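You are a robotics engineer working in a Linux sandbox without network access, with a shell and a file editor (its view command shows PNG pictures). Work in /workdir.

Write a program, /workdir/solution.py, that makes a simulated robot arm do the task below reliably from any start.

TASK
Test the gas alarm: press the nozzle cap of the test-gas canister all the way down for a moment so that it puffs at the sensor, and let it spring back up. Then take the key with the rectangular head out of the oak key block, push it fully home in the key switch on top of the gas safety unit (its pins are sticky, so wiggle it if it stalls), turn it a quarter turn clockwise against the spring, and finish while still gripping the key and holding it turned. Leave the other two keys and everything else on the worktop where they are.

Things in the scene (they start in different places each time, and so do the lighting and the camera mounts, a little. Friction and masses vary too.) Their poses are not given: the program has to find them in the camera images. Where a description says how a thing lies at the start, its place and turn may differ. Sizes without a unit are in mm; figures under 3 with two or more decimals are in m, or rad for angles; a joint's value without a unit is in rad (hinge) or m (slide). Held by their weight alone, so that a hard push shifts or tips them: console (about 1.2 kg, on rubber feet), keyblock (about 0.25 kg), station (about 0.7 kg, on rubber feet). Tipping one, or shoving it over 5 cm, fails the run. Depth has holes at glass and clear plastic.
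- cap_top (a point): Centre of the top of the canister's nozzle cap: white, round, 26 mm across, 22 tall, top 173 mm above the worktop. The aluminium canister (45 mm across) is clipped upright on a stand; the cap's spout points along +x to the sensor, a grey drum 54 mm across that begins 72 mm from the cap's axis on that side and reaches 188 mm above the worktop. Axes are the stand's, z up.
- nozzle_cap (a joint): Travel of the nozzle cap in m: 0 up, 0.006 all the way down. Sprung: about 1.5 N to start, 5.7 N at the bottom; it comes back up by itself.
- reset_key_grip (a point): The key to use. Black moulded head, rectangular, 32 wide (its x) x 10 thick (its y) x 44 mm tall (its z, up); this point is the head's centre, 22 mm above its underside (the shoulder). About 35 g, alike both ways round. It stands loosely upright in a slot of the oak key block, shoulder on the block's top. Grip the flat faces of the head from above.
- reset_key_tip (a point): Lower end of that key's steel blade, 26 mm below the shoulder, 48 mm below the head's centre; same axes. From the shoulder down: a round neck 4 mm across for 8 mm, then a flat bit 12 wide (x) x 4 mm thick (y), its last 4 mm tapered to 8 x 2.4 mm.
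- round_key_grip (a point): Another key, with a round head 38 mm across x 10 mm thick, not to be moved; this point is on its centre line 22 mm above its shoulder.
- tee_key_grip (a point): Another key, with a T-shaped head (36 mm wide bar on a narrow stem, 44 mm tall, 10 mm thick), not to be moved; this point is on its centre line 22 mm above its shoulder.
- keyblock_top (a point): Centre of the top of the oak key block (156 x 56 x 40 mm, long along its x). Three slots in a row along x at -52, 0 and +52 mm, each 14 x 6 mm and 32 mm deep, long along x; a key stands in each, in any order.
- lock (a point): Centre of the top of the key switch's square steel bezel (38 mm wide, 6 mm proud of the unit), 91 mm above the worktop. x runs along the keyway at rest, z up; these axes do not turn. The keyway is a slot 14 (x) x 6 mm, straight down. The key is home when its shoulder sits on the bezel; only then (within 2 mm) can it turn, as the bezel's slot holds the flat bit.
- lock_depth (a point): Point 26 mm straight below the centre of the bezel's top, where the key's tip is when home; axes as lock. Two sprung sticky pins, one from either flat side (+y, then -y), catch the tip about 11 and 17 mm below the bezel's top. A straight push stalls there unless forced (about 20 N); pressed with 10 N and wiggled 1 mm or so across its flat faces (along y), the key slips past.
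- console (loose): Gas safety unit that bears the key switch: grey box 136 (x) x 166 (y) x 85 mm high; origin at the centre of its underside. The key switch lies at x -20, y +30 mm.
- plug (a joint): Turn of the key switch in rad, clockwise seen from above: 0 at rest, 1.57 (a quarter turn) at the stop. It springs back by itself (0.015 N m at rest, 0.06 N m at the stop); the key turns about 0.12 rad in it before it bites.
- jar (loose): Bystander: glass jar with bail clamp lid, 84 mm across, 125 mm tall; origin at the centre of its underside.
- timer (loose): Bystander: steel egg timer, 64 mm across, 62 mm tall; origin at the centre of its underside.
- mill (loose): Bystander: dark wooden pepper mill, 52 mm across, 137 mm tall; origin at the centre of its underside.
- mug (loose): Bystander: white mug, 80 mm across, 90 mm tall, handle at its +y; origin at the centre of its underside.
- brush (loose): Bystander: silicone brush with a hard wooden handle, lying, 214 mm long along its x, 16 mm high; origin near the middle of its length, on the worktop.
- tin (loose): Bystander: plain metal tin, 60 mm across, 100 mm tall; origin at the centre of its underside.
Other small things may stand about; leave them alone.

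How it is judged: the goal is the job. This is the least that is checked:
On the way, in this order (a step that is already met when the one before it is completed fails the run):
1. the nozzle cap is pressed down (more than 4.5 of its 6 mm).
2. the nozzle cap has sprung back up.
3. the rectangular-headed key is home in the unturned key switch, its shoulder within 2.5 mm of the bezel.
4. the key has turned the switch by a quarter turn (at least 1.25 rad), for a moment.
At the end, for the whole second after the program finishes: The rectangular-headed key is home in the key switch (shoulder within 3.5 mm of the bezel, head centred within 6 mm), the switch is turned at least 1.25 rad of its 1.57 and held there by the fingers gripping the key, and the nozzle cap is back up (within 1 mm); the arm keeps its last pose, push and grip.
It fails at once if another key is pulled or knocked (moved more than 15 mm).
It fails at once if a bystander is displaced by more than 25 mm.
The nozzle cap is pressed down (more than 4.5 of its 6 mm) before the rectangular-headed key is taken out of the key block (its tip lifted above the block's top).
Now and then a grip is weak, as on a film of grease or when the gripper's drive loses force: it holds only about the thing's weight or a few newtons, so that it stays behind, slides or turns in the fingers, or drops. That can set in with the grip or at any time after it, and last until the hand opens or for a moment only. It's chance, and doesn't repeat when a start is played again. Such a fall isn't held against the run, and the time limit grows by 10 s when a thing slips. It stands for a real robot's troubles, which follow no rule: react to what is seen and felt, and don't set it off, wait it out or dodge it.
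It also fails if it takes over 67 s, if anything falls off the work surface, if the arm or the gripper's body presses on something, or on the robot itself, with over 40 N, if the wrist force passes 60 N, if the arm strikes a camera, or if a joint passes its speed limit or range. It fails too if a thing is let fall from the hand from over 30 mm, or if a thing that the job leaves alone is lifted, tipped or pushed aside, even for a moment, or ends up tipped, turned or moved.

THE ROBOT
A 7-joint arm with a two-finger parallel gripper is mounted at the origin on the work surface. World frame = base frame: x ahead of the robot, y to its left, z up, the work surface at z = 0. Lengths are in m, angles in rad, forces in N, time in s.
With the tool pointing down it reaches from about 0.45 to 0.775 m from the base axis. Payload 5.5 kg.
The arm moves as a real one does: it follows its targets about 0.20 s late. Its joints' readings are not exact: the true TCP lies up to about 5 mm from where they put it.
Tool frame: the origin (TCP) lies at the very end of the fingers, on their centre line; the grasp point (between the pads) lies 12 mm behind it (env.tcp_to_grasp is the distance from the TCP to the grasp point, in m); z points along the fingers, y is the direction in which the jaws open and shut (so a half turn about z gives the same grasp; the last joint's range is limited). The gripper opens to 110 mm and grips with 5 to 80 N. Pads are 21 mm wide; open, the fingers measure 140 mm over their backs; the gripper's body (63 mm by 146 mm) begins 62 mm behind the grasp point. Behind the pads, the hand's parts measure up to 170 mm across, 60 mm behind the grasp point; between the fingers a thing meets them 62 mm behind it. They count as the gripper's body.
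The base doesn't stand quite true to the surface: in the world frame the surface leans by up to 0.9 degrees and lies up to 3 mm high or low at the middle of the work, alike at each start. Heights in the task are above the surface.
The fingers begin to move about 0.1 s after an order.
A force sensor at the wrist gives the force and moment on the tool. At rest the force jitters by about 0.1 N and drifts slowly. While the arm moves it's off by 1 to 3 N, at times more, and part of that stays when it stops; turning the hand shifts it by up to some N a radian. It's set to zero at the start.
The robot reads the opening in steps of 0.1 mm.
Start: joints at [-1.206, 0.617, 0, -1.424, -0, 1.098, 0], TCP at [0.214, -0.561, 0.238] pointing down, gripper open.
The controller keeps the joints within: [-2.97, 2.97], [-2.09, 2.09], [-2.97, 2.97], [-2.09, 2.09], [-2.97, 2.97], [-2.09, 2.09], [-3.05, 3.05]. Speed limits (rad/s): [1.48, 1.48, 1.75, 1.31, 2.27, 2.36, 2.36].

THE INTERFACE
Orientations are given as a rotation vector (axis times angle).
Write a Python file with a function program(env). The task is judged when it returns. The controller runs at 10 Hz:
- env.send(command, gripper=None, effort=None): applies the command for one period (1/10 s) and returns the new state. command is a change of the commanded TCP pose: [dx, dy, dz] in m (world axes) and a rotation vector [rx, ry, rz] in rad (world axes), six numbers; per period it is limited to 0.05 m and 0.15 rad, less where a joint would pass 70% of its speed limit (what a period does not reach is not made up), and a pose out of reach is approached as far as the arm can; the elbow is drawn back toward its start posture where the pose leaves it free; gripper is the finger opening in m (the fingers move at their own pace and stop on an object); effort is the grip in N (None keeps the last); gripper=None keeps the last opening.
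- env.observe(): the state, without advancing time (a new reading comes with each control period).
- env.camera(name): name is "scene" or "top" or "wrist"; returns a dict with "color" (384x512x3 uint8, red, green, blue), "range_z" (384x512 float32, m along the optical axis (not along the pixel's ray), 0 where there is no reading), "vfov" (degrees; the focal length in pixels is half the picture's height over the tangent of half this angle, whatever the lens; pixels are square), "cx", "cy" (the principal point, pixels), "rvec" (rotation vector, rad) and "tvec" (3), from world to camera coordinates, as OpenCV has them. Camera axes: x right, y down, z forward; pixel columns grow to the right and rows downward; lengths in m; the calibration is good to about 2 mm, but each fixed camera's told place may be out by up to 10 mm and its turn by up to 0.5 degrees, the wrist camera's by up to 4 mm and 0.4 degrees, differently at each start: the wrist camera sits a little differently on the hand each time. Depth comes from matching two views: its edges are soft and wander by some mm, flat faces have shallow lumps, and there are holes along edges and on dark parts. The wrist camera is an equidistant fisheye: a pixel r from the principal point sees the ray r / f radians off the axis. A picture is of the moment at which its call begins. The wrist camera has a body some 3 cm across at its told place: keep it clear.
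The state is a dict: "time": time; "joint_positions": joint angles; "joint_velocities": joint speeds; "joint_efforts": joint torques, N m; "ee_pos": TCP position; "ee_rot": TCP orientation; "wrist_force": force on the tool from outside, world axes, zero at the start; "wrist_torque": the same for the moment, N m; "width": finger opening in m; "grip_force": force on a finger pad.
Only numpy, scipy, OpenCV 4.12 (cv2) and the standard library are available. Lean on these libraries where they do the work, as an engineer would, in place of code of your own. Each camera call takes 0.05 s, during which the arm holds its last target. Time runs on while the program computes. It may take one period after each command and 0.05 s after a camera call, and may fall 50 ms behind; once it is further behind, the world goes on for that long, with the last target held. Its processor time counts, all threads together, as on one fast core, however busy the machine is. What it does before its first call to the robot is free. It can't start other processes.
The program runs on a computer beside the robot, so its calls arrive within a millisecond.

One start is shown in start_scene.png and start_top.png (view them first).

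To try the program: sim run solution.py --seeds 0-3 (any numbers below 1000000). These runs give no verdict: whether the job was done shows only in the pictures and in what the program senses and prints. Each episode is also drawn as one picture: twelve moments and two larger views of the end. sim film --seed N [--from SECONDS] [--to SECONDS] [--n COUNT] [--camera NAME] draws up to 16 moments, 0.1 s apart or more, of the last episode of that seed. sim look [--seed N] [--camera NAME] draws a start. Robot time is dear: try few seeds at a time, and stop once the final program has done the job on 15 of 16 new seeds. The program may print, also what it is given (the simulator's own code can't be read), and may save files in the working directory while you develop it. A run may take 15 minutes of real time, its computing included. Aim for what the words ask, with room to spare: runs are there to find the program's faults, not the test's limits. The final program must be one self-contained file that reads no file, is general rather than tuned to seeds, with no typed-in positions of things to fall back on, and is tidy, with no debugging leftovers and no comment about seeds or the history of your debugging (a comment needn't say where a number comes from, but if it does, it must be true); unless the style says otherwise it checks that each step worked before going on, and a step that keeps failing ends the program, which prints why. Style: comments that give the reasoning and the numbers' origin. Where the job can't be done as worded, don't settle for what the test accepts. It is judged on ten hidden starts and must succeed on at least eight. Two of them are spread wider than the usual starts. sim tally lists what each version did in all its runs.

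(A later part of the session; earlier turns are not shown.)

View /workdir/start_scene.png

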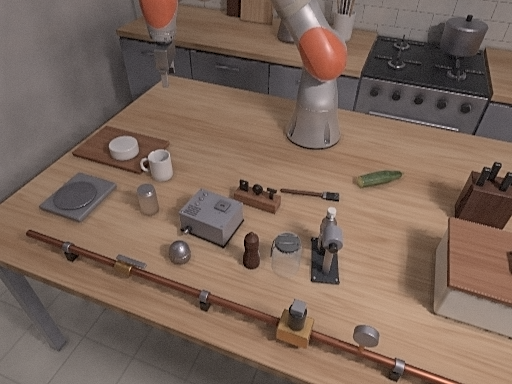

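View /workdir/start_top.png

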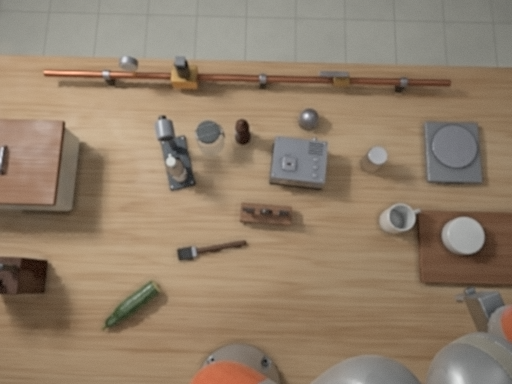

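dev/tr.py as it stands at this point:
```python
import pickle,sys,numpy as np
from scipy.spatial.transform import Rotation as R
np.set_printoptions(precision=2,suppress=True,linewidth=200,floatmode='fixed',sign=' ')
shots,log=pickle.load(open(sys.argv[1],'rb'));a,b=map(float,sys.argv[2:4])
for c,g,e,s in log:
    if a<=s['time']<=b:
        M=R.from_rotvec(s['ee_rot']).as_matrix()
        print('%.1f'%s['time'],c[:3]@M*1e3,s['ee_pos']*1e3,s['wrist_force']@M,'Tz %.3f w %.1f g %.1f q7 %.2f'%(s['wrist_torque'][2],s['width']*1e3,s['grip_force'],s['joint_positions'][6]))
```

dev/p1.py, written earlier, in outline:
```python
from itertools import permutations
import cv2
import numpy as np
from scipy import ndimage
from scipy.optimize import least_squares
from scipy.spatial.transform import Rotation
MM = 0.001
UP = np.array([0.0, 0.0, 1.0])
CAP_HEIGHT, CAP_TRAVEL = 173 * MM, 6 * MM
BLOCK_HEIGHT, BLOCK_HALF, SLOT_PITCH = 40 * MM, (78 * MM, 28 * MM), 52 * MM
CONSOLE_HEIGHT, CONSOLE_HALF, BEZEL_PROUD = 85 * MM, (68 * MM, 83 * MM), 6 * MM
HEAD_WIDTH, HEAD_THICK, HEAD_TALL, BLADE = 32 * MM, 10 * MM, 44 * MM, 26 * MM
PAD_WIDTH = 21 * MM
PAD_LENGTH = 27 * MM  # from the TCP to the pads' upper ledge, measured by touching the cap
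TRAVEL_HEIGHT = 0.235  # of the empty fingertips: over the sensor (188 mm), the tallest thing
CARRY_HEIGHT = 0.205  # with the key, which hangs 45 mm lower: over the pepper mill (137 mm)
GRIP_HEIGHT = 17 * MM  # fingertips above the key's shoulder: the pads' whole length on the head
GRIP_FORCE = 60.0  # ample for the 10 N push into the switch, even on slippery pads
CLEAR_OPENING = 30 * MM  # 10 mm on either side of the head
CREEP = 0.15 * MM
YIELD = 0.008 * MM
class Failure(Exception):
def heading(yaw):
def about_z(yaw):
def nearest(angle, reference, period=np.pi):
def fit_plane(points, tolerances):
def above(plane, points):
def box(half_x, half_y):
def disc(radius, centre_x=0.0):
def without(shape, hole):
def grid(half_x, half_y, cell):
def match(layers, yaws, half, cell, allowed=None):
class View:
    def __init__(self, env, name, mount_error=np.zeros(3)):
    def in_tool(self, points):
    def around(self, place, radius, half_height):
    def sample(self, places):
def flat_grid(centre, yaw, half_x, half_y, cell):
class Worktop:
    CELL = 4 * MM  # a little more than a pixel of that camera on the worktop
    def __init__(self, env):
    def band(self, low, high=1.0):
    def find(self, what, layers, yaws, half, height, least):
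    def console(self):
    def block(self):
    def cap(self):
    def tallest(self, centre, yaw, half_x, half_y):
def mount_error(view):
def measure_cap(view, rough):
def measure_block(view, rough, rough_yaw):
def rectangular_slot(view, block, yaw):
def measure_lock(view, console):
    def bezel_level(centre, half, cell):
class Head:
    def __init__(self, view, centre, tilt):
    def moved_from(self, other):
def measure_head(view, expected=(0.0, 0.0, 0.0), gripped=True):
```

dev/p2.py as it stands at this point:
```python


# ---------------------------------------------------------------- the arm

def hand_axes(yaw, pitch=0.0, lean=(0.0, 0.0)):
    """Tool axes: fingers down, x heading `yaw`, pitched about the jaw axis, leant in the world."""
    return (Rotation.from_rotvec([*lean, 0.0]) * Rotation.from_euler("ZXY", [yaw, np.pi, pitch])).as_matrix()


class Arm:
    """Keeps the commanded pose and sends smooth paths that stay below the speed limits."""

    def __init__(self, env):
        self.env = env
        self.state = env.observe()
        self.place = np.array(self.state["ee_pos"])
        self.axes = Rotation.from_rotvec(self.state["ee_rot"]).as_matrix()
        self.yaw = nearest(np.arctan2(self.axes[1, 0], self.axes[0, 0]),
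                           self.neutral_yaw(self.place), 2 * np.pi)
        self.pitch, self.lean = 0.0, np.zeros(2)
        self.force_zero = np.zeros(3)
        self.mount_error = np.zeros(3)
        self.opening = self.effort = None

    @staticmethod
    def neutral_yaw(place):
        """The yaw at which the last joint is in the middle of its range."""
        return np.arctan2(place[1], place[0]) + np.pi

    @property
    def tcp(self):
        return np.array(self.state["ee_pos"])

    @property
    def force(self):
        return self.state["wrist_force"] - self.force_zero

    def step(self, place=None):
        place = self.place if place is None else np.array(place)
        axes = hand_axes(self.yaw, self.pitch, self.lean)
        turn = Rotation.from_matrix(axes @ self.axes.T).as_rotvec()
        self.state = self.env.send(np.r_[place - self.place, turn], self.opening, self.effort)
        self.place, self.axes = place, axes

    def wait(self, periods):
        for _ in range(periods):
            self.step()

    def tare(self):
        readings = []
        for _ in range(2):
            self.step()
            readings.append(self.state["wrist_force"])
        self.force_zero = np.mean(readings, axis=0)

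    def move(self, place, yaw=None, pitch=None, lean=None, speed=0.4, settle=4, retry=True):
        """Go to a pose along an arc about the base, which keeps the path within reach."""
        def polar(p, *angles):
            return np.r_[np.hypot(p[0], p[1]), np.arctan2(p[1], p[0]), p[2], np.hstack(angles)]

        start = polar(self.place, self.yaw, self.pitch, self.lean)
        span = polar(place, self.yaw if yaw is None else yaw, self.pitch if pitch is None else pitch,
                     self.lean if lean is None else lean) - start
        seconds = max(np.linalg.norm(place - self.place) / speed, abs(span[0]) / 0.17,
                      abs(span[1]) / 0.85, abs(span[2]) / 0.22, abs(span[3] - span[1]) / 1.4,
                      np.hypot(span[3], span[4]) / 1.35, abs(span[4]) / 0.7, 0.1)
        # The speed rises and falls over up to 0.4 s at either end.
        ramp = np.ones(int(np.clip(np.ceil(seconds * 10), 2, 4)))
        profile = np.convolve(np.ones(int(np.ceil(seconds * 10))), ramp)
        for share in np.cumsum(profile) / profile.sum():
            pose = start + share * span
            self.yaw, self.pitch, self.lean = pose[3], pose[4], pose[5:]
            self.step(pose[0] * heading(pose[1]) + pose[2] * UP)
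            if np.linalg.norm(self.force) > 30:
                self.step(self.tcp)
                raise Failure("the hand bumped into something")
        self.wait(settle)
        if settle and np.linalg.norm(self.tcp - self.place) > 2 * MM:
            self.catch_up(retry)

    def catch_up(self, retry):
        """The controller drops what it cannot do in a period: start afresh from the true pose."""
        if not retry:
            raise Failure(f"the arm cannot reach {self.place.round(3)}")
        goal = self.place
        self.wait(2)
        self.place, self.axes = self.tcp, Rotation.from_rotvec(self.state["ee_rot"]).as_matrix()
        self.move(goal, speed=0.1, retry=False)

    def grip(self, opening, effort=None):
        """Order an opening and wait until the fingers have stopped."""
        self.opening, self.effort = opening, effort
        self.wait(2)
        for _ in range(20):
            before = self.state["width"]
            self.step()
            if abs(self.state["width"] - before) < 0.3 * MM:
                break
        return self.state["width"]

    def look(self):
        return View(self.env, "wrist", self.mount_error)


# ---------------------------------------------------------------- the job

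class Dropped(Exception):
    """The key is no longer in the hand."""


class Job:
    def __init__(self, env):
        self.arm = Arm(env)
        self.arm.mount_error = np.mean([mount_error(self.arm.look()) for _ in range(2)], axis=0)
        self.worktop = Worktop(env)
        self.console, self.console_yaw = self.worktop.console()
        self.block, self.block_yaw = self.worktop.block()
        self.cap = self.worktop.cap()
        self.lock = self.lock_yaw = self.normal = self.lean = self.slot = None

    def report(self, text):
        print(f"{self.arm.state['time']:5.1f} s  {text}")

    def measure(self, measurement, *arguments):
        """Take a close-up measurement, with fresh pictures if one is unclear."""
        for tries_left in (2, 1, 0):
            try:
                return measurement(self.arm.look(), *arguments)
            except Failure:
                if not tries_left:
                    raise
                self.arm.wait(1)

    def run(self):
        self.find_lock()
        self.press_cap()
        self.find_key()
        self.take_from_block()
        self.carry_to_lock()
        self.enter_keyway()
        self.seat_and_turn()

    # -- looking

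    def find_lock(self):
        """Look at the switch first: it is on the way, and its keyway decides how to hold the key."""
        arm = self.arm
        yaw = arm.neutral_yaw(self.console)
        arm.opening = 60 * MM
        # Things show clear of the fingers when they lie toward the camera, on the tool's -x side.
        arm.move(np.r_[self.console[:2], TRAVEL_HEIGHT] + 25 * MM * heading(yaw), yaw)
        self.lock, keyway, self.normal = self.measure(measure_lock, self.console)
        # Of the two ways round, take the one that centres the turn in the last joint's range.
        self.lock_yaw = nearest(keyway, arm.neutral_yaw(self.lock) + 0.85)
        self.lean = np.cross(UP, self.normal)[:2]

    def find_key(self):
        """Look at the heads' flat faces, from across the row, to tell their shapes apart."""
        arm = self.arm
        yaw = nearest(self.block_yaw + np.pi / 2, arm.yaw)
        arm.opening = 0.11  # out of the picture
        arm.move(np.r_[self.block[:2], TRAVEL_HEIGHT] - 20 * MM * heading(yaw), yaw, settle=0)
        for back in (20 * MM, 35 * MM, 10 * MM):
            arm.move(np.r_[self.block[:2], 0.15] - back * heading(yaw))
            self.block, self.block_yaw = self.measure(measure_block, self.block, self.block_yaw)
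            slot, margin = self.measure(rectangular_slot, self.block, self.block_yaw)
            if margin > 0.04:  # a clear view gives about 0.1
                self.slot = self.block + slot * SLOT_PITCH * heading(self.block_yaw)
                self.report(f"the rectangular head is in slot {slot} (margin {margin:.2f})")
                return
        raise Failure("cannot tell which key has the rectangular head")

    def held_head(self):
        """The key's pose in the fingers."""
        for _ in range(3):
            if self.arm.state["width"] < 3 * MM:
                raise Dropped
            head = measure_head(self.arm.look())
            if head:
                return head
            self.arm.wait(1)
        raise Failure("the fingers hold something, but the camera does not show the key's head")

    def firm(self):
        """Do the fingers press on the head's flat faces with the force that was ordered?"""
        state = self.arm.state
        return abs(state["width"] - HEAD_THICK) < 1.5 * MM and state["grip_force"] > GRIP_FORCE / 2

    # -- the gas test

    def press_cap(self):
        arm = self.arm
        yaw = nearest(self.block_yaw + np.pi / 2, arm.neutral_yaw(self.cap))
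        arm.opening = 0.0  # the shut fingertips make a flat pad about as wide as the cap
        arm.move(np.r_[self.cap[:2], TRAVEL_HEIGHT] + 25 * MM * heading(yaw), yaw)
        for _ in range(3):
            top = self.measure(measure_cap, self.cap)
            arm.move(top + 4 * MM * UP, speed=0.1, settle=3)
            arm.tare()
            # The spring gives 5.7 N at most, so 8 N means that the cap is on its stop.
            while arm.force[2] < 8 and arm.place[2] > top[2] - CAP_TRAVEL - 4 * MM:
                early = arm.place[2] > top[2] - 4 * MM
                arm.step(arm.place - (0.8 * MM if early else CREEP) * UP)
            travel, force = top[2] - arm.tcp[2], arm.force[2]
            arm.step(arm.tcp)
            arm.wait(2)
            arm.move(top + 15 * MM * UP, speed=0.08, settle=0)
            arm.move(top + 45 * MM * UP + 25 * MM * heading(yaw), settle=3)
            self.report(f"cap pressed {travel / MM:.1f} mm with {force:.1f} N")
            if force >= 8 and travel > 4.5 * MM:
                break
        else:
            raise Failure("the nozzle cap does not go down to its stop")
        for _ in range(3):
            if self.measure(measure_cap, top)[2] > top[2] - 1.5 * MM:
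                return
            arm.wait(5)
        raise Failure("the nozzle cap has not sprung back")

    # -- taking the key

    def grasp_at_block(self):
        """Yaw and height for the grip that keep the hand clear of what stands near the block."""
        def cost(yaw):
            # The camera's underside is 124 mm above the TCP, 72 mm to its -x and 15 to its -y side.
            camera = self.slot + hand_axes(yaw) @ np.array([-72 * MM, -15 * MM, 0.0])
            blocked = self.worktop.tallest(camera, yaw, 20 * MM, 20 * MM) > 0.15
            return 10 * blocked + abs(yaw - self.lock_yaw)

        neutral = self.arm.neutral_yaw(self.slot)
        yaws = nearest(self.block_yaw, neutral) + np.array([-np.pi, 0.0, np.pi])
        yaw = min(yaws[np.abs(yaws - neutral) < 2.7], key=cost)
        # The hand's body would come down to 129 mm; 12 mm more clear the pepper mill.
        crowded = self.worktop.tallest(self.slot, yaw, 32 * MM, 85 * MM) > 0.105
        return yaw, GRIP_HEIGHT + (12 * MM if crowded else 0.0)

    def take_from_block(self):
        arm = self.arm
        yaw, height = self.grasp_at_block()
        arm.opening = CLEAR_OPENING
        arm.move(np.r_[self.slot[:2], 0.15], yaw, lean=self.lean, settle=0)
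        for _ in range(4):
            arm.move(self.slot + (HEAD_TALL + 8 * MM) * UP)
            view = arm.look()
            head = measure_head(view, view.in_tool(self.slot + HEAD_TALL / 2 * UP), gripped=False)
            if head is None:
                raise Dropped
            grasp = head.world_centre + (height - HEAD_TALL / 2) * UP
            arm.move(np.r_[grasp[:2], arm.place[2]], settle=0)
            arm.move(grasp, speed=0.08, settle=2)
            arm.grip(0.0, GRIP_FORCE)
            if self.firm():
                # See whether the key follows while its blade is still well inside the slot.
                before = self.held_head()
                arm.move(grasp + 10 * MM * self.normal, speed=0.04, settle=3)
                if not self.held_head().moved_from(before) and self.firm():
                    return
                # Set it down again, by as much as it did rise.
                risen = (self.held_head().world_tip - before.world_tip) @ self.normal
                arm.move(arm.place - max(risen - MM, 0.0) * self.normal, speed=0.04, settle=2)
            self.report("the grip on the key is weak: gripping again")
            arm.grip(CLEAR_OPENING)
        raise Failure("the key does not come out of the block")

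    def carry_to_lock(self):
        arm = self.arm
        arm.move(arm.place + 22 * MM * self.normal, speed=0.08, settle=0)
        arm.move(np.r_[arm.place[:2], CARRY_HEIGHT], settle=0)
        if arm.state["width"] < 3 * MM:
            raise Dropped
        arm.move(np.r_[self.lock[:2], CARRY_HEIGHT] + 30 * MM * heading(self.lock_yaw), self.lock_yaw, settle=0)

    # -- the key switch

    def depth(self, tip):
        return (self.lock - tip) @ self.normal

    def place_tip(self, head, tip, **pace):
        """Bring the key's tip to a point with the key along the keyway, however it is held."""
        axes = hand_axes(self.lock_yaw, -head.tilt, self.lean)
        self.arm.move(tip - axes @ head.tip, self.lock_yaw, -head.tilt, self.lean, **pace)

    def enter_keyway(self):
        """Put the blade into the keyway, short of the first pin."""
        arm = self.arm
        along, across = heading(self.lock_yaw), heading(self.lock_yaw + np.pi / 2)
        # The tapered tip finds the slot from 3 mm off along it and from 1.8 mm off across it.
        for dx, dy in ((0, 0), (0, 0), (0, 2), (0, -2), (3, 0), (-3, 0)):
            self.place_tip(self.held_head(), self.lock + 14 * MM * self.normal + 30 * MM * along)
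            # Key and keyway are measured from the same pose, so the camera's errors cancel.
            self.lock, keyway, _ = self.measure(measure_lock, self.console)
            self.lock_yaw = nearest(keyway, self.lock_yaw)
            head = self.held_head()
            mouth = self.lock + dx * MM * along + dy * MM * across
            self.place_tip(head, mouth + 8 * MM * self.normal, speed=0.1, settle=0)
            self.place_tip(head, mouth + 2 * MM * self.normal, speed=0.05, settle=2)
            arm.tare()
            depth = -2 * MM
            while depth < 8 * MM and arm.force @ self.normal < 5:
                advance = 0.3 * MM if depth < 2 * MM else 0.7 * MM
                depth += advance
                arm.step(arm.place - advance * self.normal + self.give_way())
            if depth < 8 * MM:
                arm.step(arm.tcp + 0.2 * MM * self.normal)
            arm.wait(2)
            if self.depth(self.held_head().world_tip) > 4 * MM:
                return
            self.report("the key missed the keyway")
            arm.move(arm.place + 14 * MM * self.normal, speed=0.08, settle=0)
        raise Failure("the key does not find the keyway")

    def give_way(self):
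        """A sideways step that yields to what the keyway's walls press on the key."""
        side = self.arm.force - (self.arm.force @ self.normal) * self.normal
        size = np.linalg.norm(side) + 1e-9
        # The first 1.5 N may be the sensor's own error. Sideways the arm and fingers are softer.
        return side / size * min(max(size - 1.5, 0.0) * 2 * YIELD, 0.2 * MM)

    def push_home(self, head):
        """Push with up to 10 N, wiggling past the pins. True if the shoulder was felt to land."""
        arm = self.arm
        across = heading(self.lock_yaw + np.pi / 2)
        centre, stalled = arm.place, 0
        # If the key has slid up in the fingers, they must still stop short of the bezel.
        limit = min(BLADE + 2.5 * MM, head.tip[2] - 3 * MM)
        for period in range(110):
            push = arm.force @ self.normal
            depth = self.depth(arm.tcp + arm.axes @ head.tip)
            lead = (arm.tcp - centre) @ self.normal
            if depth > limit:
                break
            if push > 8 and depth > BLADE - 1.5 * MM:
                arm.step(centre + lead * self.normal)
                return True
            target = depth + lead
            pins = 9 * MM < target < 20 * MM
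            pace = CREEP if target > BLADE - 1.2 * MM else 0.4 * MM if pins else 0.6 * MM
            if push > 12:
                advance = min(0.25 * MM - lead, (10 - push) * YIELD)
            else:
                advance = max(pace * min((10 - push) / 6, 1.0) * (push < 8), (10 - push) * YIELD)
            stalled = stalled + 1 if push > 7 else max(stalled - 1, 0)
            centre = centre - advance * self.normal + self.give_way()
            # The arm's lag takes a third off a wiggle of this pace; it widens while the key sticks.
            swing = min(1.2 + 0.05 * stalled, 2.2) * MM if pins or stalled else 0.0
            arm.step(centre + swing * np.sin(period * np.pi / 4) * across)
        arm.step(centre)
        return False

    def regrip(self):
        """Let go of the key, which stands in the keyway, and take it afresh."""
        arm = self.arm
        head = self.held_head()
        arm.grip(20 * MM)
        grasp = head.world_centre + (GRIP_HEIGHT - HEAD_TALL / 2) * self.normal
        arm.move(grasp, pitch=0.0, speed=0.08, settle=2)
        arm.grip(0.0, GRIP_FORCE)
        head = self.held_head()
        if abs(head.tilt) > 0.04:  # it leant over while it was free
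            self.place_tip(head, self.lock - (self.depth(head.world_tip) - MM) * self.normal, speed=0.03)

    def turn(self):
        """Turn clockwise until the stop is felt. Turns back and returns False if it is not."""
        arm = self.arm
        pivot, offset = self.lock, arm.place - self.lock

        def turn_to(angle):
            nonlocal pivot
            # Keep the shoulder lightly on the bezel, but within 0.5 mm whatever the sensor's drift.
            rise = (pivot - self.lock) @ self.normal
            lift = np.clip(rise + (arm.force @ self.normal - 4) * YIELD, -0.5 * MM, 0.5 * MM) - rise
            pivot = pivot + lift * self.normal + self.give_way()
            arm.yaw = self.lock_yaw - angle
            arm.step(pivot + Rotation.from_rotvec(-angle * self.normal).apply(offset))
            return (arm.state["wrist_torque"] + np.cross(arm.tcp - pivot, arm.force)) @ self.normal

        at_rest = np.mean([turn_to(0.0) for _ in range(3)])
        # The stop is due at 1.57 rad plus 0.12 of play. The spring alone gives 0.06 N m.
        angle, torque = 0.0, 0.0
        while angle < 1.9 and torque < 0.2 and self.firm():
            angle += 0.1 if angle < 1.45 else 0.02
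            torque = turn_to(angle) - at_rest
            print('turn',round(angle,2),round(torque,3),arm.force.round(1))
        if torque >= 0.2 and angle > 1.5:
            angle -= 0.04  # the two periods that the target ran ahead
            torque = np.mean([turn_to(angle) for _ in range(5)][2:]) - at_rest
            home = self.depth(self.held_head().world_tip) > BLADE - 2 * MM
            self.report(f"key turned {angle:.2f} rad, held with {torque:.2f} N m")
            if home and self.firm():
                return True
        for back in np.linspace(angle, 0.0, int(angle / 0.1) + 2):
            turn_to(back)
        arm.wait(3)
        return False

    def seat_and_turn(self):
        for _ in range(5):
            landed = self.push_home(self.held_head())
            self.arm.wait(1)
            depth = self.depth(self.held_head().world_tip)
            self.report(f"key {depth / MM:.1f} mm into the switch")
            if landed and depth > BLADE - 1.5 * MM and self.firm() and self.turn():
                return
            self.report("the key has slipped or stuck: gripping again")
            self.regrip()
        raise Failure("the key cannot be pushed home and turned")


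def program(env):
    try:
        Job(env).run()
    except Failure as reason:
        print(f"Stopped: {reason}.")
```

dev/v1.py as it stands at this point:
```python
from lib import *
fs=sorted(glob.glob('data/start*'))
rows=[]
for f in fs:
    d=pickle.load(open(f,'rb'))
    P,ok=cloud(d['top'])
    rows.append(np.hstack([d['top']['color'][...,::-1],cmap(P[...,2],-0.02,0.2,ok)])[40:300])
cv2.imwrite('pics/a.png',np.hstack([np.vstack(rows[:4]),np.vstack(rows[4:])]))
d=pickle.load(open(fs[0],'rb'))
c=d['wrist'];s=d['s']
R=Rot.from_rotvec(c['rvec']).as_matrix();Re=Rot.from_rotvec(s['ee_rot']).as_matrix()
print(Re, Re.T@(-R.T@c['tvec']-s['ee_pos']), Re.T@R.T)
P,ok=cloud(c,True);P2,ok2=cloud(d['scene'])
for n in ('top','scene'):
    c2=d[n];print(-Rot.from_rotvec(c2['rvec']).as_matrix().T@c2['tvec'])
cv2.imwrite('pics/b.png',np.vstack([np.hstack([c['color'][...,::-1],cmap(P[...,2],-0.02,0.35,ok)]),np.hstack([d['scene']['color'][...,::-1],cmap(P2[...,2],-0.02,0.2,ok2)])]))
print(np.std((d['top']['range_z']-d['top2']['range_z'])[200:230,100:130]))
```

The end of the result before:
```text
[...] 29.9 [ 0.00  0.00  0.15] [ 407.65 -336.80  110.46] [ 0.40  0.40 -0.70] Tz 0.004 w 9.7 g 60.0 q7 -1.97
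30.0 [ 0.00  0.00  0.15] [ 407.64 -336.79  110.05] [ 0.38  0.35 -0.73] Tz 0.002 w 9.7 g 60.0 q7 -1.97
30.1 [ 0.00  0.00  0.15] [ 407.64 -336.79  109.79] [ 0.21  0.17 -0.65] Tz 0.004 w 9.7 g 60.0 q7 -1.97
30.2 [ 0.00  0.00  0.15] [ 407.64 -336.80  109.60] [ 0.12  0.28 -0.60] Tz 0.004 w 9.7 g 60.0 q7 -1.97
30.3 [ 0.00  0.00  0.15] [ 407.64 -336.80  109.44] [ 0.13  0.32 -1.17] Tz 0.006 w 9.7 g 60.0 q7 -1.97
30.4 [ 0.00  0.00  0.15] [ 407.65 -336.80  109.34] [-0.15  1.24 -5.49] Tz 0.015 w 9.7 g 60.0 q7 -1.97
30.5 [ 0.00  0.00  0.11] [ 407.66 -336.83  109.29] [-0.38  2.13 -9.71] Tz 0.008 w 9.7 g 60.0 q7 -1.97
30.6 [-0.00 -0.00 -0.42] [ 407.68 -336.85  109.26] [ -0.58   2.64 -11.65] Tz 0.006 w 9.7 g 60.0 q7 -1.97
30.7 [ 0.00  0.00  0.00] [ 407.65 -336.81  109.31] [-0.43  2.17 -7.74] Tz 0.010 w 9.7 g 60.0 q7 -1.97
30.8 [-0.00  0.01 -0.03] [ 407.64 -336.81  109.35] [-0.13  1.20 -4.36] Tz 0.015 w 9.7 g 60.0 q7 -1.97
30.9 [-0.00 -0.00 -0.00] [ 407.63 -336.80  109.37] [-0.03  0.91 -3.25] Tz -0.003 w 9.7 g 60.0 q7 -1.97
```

```bash
cd /workdir; sed -i "/print('turn'/d; s/while angle < 1.9 and/while angle < 2.0 and/; s/0.1 if angle < 1.45 else 0.02/0.1 if angle < 1.55 else 0.02/" dev/p2.py; cat dev/p1.py dev/p2.py dev/wrap.py > dev/try.py; sim run dev/try.py --seeds 3-12
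```

```text
seed 3: ran (36.84 s, 1.24 s of it while the program computed)
  peaks (forces smoothed over 0.04 s; joint_speed as a share of its limit): {'wrist_N': 11.74, 'joint_speed': 0.55}
  printed:
     10.6 s  cap pressed 6.0 mm with 9.5 N
     12.6 s  the rectangular head is in slot 1 (margin 0.09)
     31.7 s  key 25.2 mm into the switch
     35.5 s  key turned 1.82 rad, held with 0.19 N m
    data/run_4642014384.pkl
seed 4: ran (35.92 s, 1.22 s of it while the program computed)
  peaks (forces smoothed over 0.04 s; joint_speed as a share of its limit): {'wrist_N': 11.64, 'joint_speed': 0.48}
  printed:
     11.0 s  cap pressed 6.3 mm with 10.0 N
     13.3 s  the rectangular head is in slot 0 (margin 0.14)
     31.0 s  key 26.1 mm into the switch
     34.6 s  key turned 1.78 rad, held with 0.17 N m
    data/run_4641653478.pkl
seed 5: ran (35.81 s, 1.31 s of it while the program computed)
  peaks (forces smoothed over 0.04 s; joint_speed as a share of its limit): {'wrist_N': 9.97, 'joint_speed': 0.51}
  printed:
     10.9 s  cap pressed 6.3 mm with 8.4 N
     13.3 s  the rectangular head is in slot -1 (margin 0.10)
     30.8 s  key 25.9 mm into the switch
     34.5 s  key turned 1.80 rad, held with 0.18 N m
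    data/run_4641632267.pkl
seed 6: ran (35.83 s, 1.23 s of it while the program computed)
  peaks (forces smoothed over 0.04 s; joint_speed as a share of its limit): {'wrist_N': 11.66, 'joint_speed': 0.51}
  printed:
     10.5 s  cap pressed 6.0 mm with 9.8 N
     13.1 s  the rectangular head is in slot 0 (margin 0.14)
     30.7 s  key 25.6 mm into the switch
     34.5 s  key turned 1.82 rad, held with 0.17 N m
    data/run_4642330538.pkl
seed 7: ran (35.38 s, 1.18 s of it while the program computed)
  peaks (forces smoothed over 0.04 s; joint_speed as a share of its limit): {'wrist_N': 12.63, 'joint_speed': 0.51}
  printed:
     10.1 s  cap pressed 5.6 mm with 9.7 N
     12.7 s  the rectangular head is in slot 0 (margin 0.09)
     30.4 s  key 25.7 mm into the switch
     34.0 s  key turned 1.80 rad, held with 0.20 N m
    data/run_4675321463.pkl
seed 8: ran (35.24 s, 1.24 s of it while the program computed)
  peaks (forces smoothed over 0.04 s; joint_speed as a share of its limit): {'wrist_N': 13.22, 'joint_speed': 0.51}
  printed:
     10.4 s  cap pressed 6.3 mm with 11.1 N
     12.8 s  the rectangular head is in slot -1 (margin 0.10)
     30.2 s  key 25.7 mm into the switch
     33.9 s  key turned 1.80 rad, held with 0.17 N m
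    data/run_4682634522.pkl
seed 9: ran (36.38 s, 1.28 s of it while the program computed)
  peaks (forces smoothed over 0.04 s; joint_speed as a share of its limit): {'wrist_N': 11.26, 'joint_speed': 0.46}
  printed:
     10.9 s  cap pressed 6.1 mm with 9.4 N
     13.0 s  the rectangular head is in slot -1 (margin 0.13)
     31.2 s  key 26.0 mm into the switch
     35.0 s  key turned 1.84 rad, held with 0.22 N m
    data/run_4682074503.pkl
seed 10: ran (34.98 s, 1.18 s of it while the program computed)
  peaks (forces smoothed over 0.04 s; joint_speed as a share of its limit): {'wrist_N': 12.31, 'joint_speed': 0.53}
  printed:
     10.4 s  cap pressed 6.0 mm with 10.1 N
     12.6 s  the rectangular head is in slot 1 (margin 0.09)
     30.0 s  key 25.7 mm into the switch
     33.6 s  key turned 1.80 rad, held with 0.18 N m
    data/run_4676492910.pkl
seed 11: ran (38.91 s, 1.21 s of it while the program computed)
  peaks (forces smoothed over 0.04 s; joint_speed as a share of its limit): {'wrist_N': 11.43, 'joint_speed': 0.54}
  printed:
     10.4 s  cap pressed 6.1 mm with 8.9 N
     12.6 s  the rectangular head is in slot 0 (margin 0.12)
     18.0 s  the grip on the key is weak: gripping again
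     33.9 s  key 25.6 mm into the switch
     37.6 s  key turned 1.80 rad, held with 0.18 N m
    data/run_4718538176.pkl
seed 12: ran (35.45 s, 1.15 s of it while the program computed)
  peaks (forces smoothed over 0.04 s; joint_speed as a share of its limit): {'wrist_N': 10.99, 'joint_speed': 0.53}
  printed:
     10.7 s  cap pressed 6.1 mm with 9.3 N
     12.9 s  the rectangular head is in slot -1 (margin 0.11)
     30.4 s  key 25.7 mm into the switch
     34.1 s  key turned 1.82 rad, held with 0.18 N m
    data/run_4707620077.pkl
seed 3 drawn, picture: /workdir/pics/film_24_3.png
seed 4 drawn, picture: /workdir/pics/film_24_4.png
seed 5 drawn, picture: /workdir/pics/film_24_5.png
seed 6 drawn, picture: /workdir/pics/film_24_6.png
seed 7 drawn, picture: /workdir/pics/film_24_7.png
seed 8 drawn, picture: /workdir/pics/film_24_8.png
seed 9 drawn, picture: /workdir/pics/film_24_9.png
seed 10 drawn, picture: /workdir/pics/film_24_10.png
seed 11 drawn, picture: /workdir/pics/film_24_11.png
seed 12 drawn, picture: /workdir/pics/film_24_12.png
10 run
```

```bash
cd /workdir; python3 dev/tr.py data/run_4718538176.pkl 16 19.5; cat > dev/heads.py <<'E'
import sys,pickle
from p1 import *
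np.set_printoptions(precision=1,suppress=True,linewidth=200)
class E:
    def __init__(s,c,st): s.c=c;s.st=st
    def observe(s): return s.st
    def camera(s,n): return s.c
shots,log=pickle.load(open(sys.argv[1],'rb'))
e=mount_error(View(E(*shots[0][1:]),'wrist'))
ims=[]
for n,c,s in shots:
    if n=='wrist' and s['time']>float(sys.argv[2]):
        h=measure_head(View(E(c,s),'wrist',e))
        print(round(s['time'],1),round(s['width']*1e3,1),h and (h.centre*1e3,round(np.degrees(h.tilt),1),h.world_tip*1e3))
        im=c['color'][120:340,130:350,::-1].copy(); cv2.putText(im,'%.1f'%s['time'],(2,14),0,.5,(0,255,255)); ims.append(im)
ims+=[ims[0]*0]*(-len(ims)%7)
cv2.imwrite('pics/a.png',np.vstack([np.hstack(ims[i:i+7]) for i in range(0,len(ims),7)]))
E
python3 dev/heads.py data/run_4718538176.pkl 14
```

View /workdir/pics/a.png

```text
16.1 [-0.05 -0.03  3.46] [ 487.69    1.02   69.19] [-0.46 -0.24 -0.06] Tz 0.000 w 30.0 g 0.0 q7 -0.73
16.2 [-0.03 -0.01  1.73] [ 487.66    1.03   64.47] [-0.21 -0.38 -0.03] Tz 0.004 w 30.0 g 0.0 q7 -0.73
16.3 [ 0.00  0.00  0.00] [ 487.64    1.00   61.30] [-0.10 -0.54  0.47] Tz 0.006 w 30.0 g 0.0 q7 -0.73
16.4 [ 0.00  0.00  0.00] [ 487.63    1.00   59.72] [-0.52 -0.27 -0.05] Tz 0.012 w 30.0 g 0.0 q7 -0.73
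16.5 [ 0.00  0.00  0.00] [ 487.66    0.98   59.10] [-0.19  0.10 -0.09] Tz -0.004 w 30.0 g 0.0 q7 -0.74
16.6 [ 0.00  0.00  0.00] [ 487.66    0.98   58.87] [ 0.21 -0.01 -1.62] Tz 0.007 w 9.7 g 60.0 q7 -0.74
16.7 [ 0.00  0.00  0.00] [ 487.66    0.98   58.84] [ 0.71  0.90 -5.00] Tz 0.001 w 9.7 g 60.0 q7 -0.74
16.8 [-0.00 -0.00 -1.11] [ 487.70    0.97   58.83] [-0.20 -0.02  0.49] Tz -0.006 w 10.0 g 5.6 q7 -0.75
16.9 [ 0.00  0.00 -2.22] [ 487.64    0.98   59.29] [-0.39 -0.00  0.49] Tz 0.004 w 10.0 g 4.1 q7 -0.75
17.0 [ 0.00  0.00 -3.33] [ 487.67    0.99   60.67] [-0.20 -0.28  0.65] Tz -0.006 w 10.0 g 4.0 q7 -0.75
17.1 [ 0.00  0.00 -2.22] [ 487.71    1.01   62.96] [-0.05  0.08  0.43] Tz 0.012 w 10.0 g 4.0 q7 -0.76
17.2 [ 0.00 -0.00 -1.11] [ 487.77    1.02   65.38] [ 0.13 -0.25  0.23] Tz 0.005 w 10.0 g 4.0 q7 -0.76
17.3 [ 0.00  0.00  0.00] [ 487.82    1.03   67.20] [ 0.07  0.15  0.15] Tz -0.006 w 10.0 g 4.0 q7 -0.76
17.4 [ 0.00  0.00  0.00] [ 487.83    1.03   68.14] [-0.09 -0.12  0.18] Tz 0.003 w 10.0 g 4.0 q7 -0.76
17.5 [ 0.00  0.00  0.00] [ 487.83    1.04   68.52] [-0.15 -0.24  0.68] Tz 0.001 w 10.0 g 4.0 q7 -0.77
17.7 [ 0.00 -0.00  0.00] [ 487.81    1.05   68.70] [-0.30 -0.41  0.73] Tz 0.004 w 10.0 g 4.0 q7 -0.77
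17.8 [ 0.00  0.00  0.00] [ 487.82    1.05   68.72] [-0.39 -0.48  0.66] Tz 0.007 w 10.0 g 4.0 q7 -0.77
17.9 [ 0.00  0.00  0.00] [ 487.83    1.04   68.72] [-0.38 -0.39  0.67] Tz -0.001 w 10.0 g 4.0 q7 -0.77
18.0 [ 0.00  0.00  0.00] [ 487.81    1.05   68.73] [-0.30 -0.45  0.56] Tz 0.009 w 10.0 g 4.0 q7 -0.77
18.1 [ 0.00  0.00  0.00] [ 487.82    1.05   68.73] [-0.21 -0.44  0.55] Tz 0.004 w 10.0 g 4.0 q7 -0.78
18.2 [ 0.00  0.00  0.00] [ 487.82    1.04   68.73] [-0.28 -0.43  0.30] Tz 0.006 w 26.2 g 0.0 q7 -0.78
18.3 [ 0.00  0.00  0.00] [ 487.82    1.04   68.73] [-0.33 -0.41  0.36] Tz -0.000 w 29.5 g 0.0 q7 -0.78
18.4 [ 0.00  0.00  0.00] [ 487.82    1.04   68.74] [-0.38 -0.48  0.31] Tz -0.001 w 30.0 g 0.0 q7 -0.78
18.5 [ 0.00  0.00  0.00] [ 487.82    1.06   68.74] [-0.25 -0.33  0.32] Tz 0.010 w 30.0 g 0.0 q7 -0.78
18.6 [ 0.51  0.22 -6.14] [ 487.76    1.03   68.98] [-0.17 -0.27  0.95] Tz 0.017 w 30.0 g 0.0 q7 -0.79
18.7 [  1.01   0.44 -12.29] [ 487.53    0.94   71.84] [-0.42 -0.16  1.36] Tz -0.000 w 30.0 g 0.0 q7 -0.79
18.8 [ 0.51  0.22 -6.14] [ 487.14    0.64   78.96] [-0.04 -0.09  0.10] Tz -0.006 w 30.0 g 0.0 q7 -0.79
18.9 [ 0.00  0.00  0.00] [ 486.79    0.44   86.43] [-0.54 -0.21 -1.31] Tz 0.002 w 30.0 g 0.0 q7 -0.80
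19.0 [ 0.00  0.00  0.00] [ 486.54    0.29   90.67] [-0.00  0.30 -0.63] Tz -0.005 w 30.0 g 0.0 q7 -0.80
19.1 [ 0.00  0.00  0.00] [ 486.37    0.23   92.37] [ 0.16  0.17 -0.40] Tz -0.006 w 30.0 g 0.0 q7 -0.80
19.2 [ 0.00  0.00  0.00] [ 486.29    0.22   93.00] [-0.51 -0.25 -0.08] Tz 0.005 w 30.0 g 0.0 q7 -0.80
19.4 [-0.67 -0.41 -0.01] [ 486.28    0.23   93.28] [-0.28 -0.14  0.01] Tz 0.007 w 30.0 g 0.0 q7 -0.80
19.5 [-0.67 -0.41 -0.01] [ 486.59    0.32   93.32] [-0.32  0.12  0.01] Tz 0.006 w 30.0 g 0.0 q7 -0.81
15.1 30.0 (array([ 4.9,  0. , -7.9]), np.float64(-90.0), array([514. ,  33.2, 101.1]))
16.7 9.7 (array([ 0. ,  0. , -5.1]), np.float64(-0.6), array([487.3,   1.1,  15.9]))
17.5 10.0 (array([0.1, 0. , 4.6]), np.float64(-0.7), array([487.4,   1.1,  16. ]))
17.6 10.0 (array([0.2, 0. , 4.6]), np.float64(-0.8), array([487.3,   1.1,  16. ]))
19.2 30.0 (array([ 4.9,  0. , -8.8]), np.float64(90.0), array([452.4, -40.3, 102.6]))
20.8 9.7 (array([-0.1,  0. , -5.1]), np.float64(-0.6), array([487.5,   0.9,  16. ]))
21.6 9.7 (array([-0.1,  0. , -5.1]), np.float64(-0.4), array([487.5,   0.9,  25.7]))
24.1 9.7 (array([-0.1,  0. , -5. ]), np.float64(-0.4), array([ 537.4, -173.9,  162.1]))
25.0 9.7 (array([-0.2,  0. , -5.1]), np.float64(-0.3), array([ 540. , -200.3,  105.8]))
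25.2 9.7 (array([-0.1,  0. , -5. ]), np.float64(-0.4), array([ 540.1, -200.4,  105.5]))
29.1 9.7 (array([-0.,  0., -5.]), np.float64(-0.1), array([ 544.6, -170.3,   83.7]))
29.2 9.7 (array([-0.1,  0. , -5. ]), np.float64(-0.2), array([ 544.6, -170.1,   83.6]))
33.9 9.7 (array([-0.2,  0. , -5. ]), np.float64(-0.6), array([ 544.4, -169.9,   66.4]))
37.6 9.7 (array([-0.1,  0. , -5. ]), np.float64(-0.8), array([ 544.8, -170.4,   66.6]))
```

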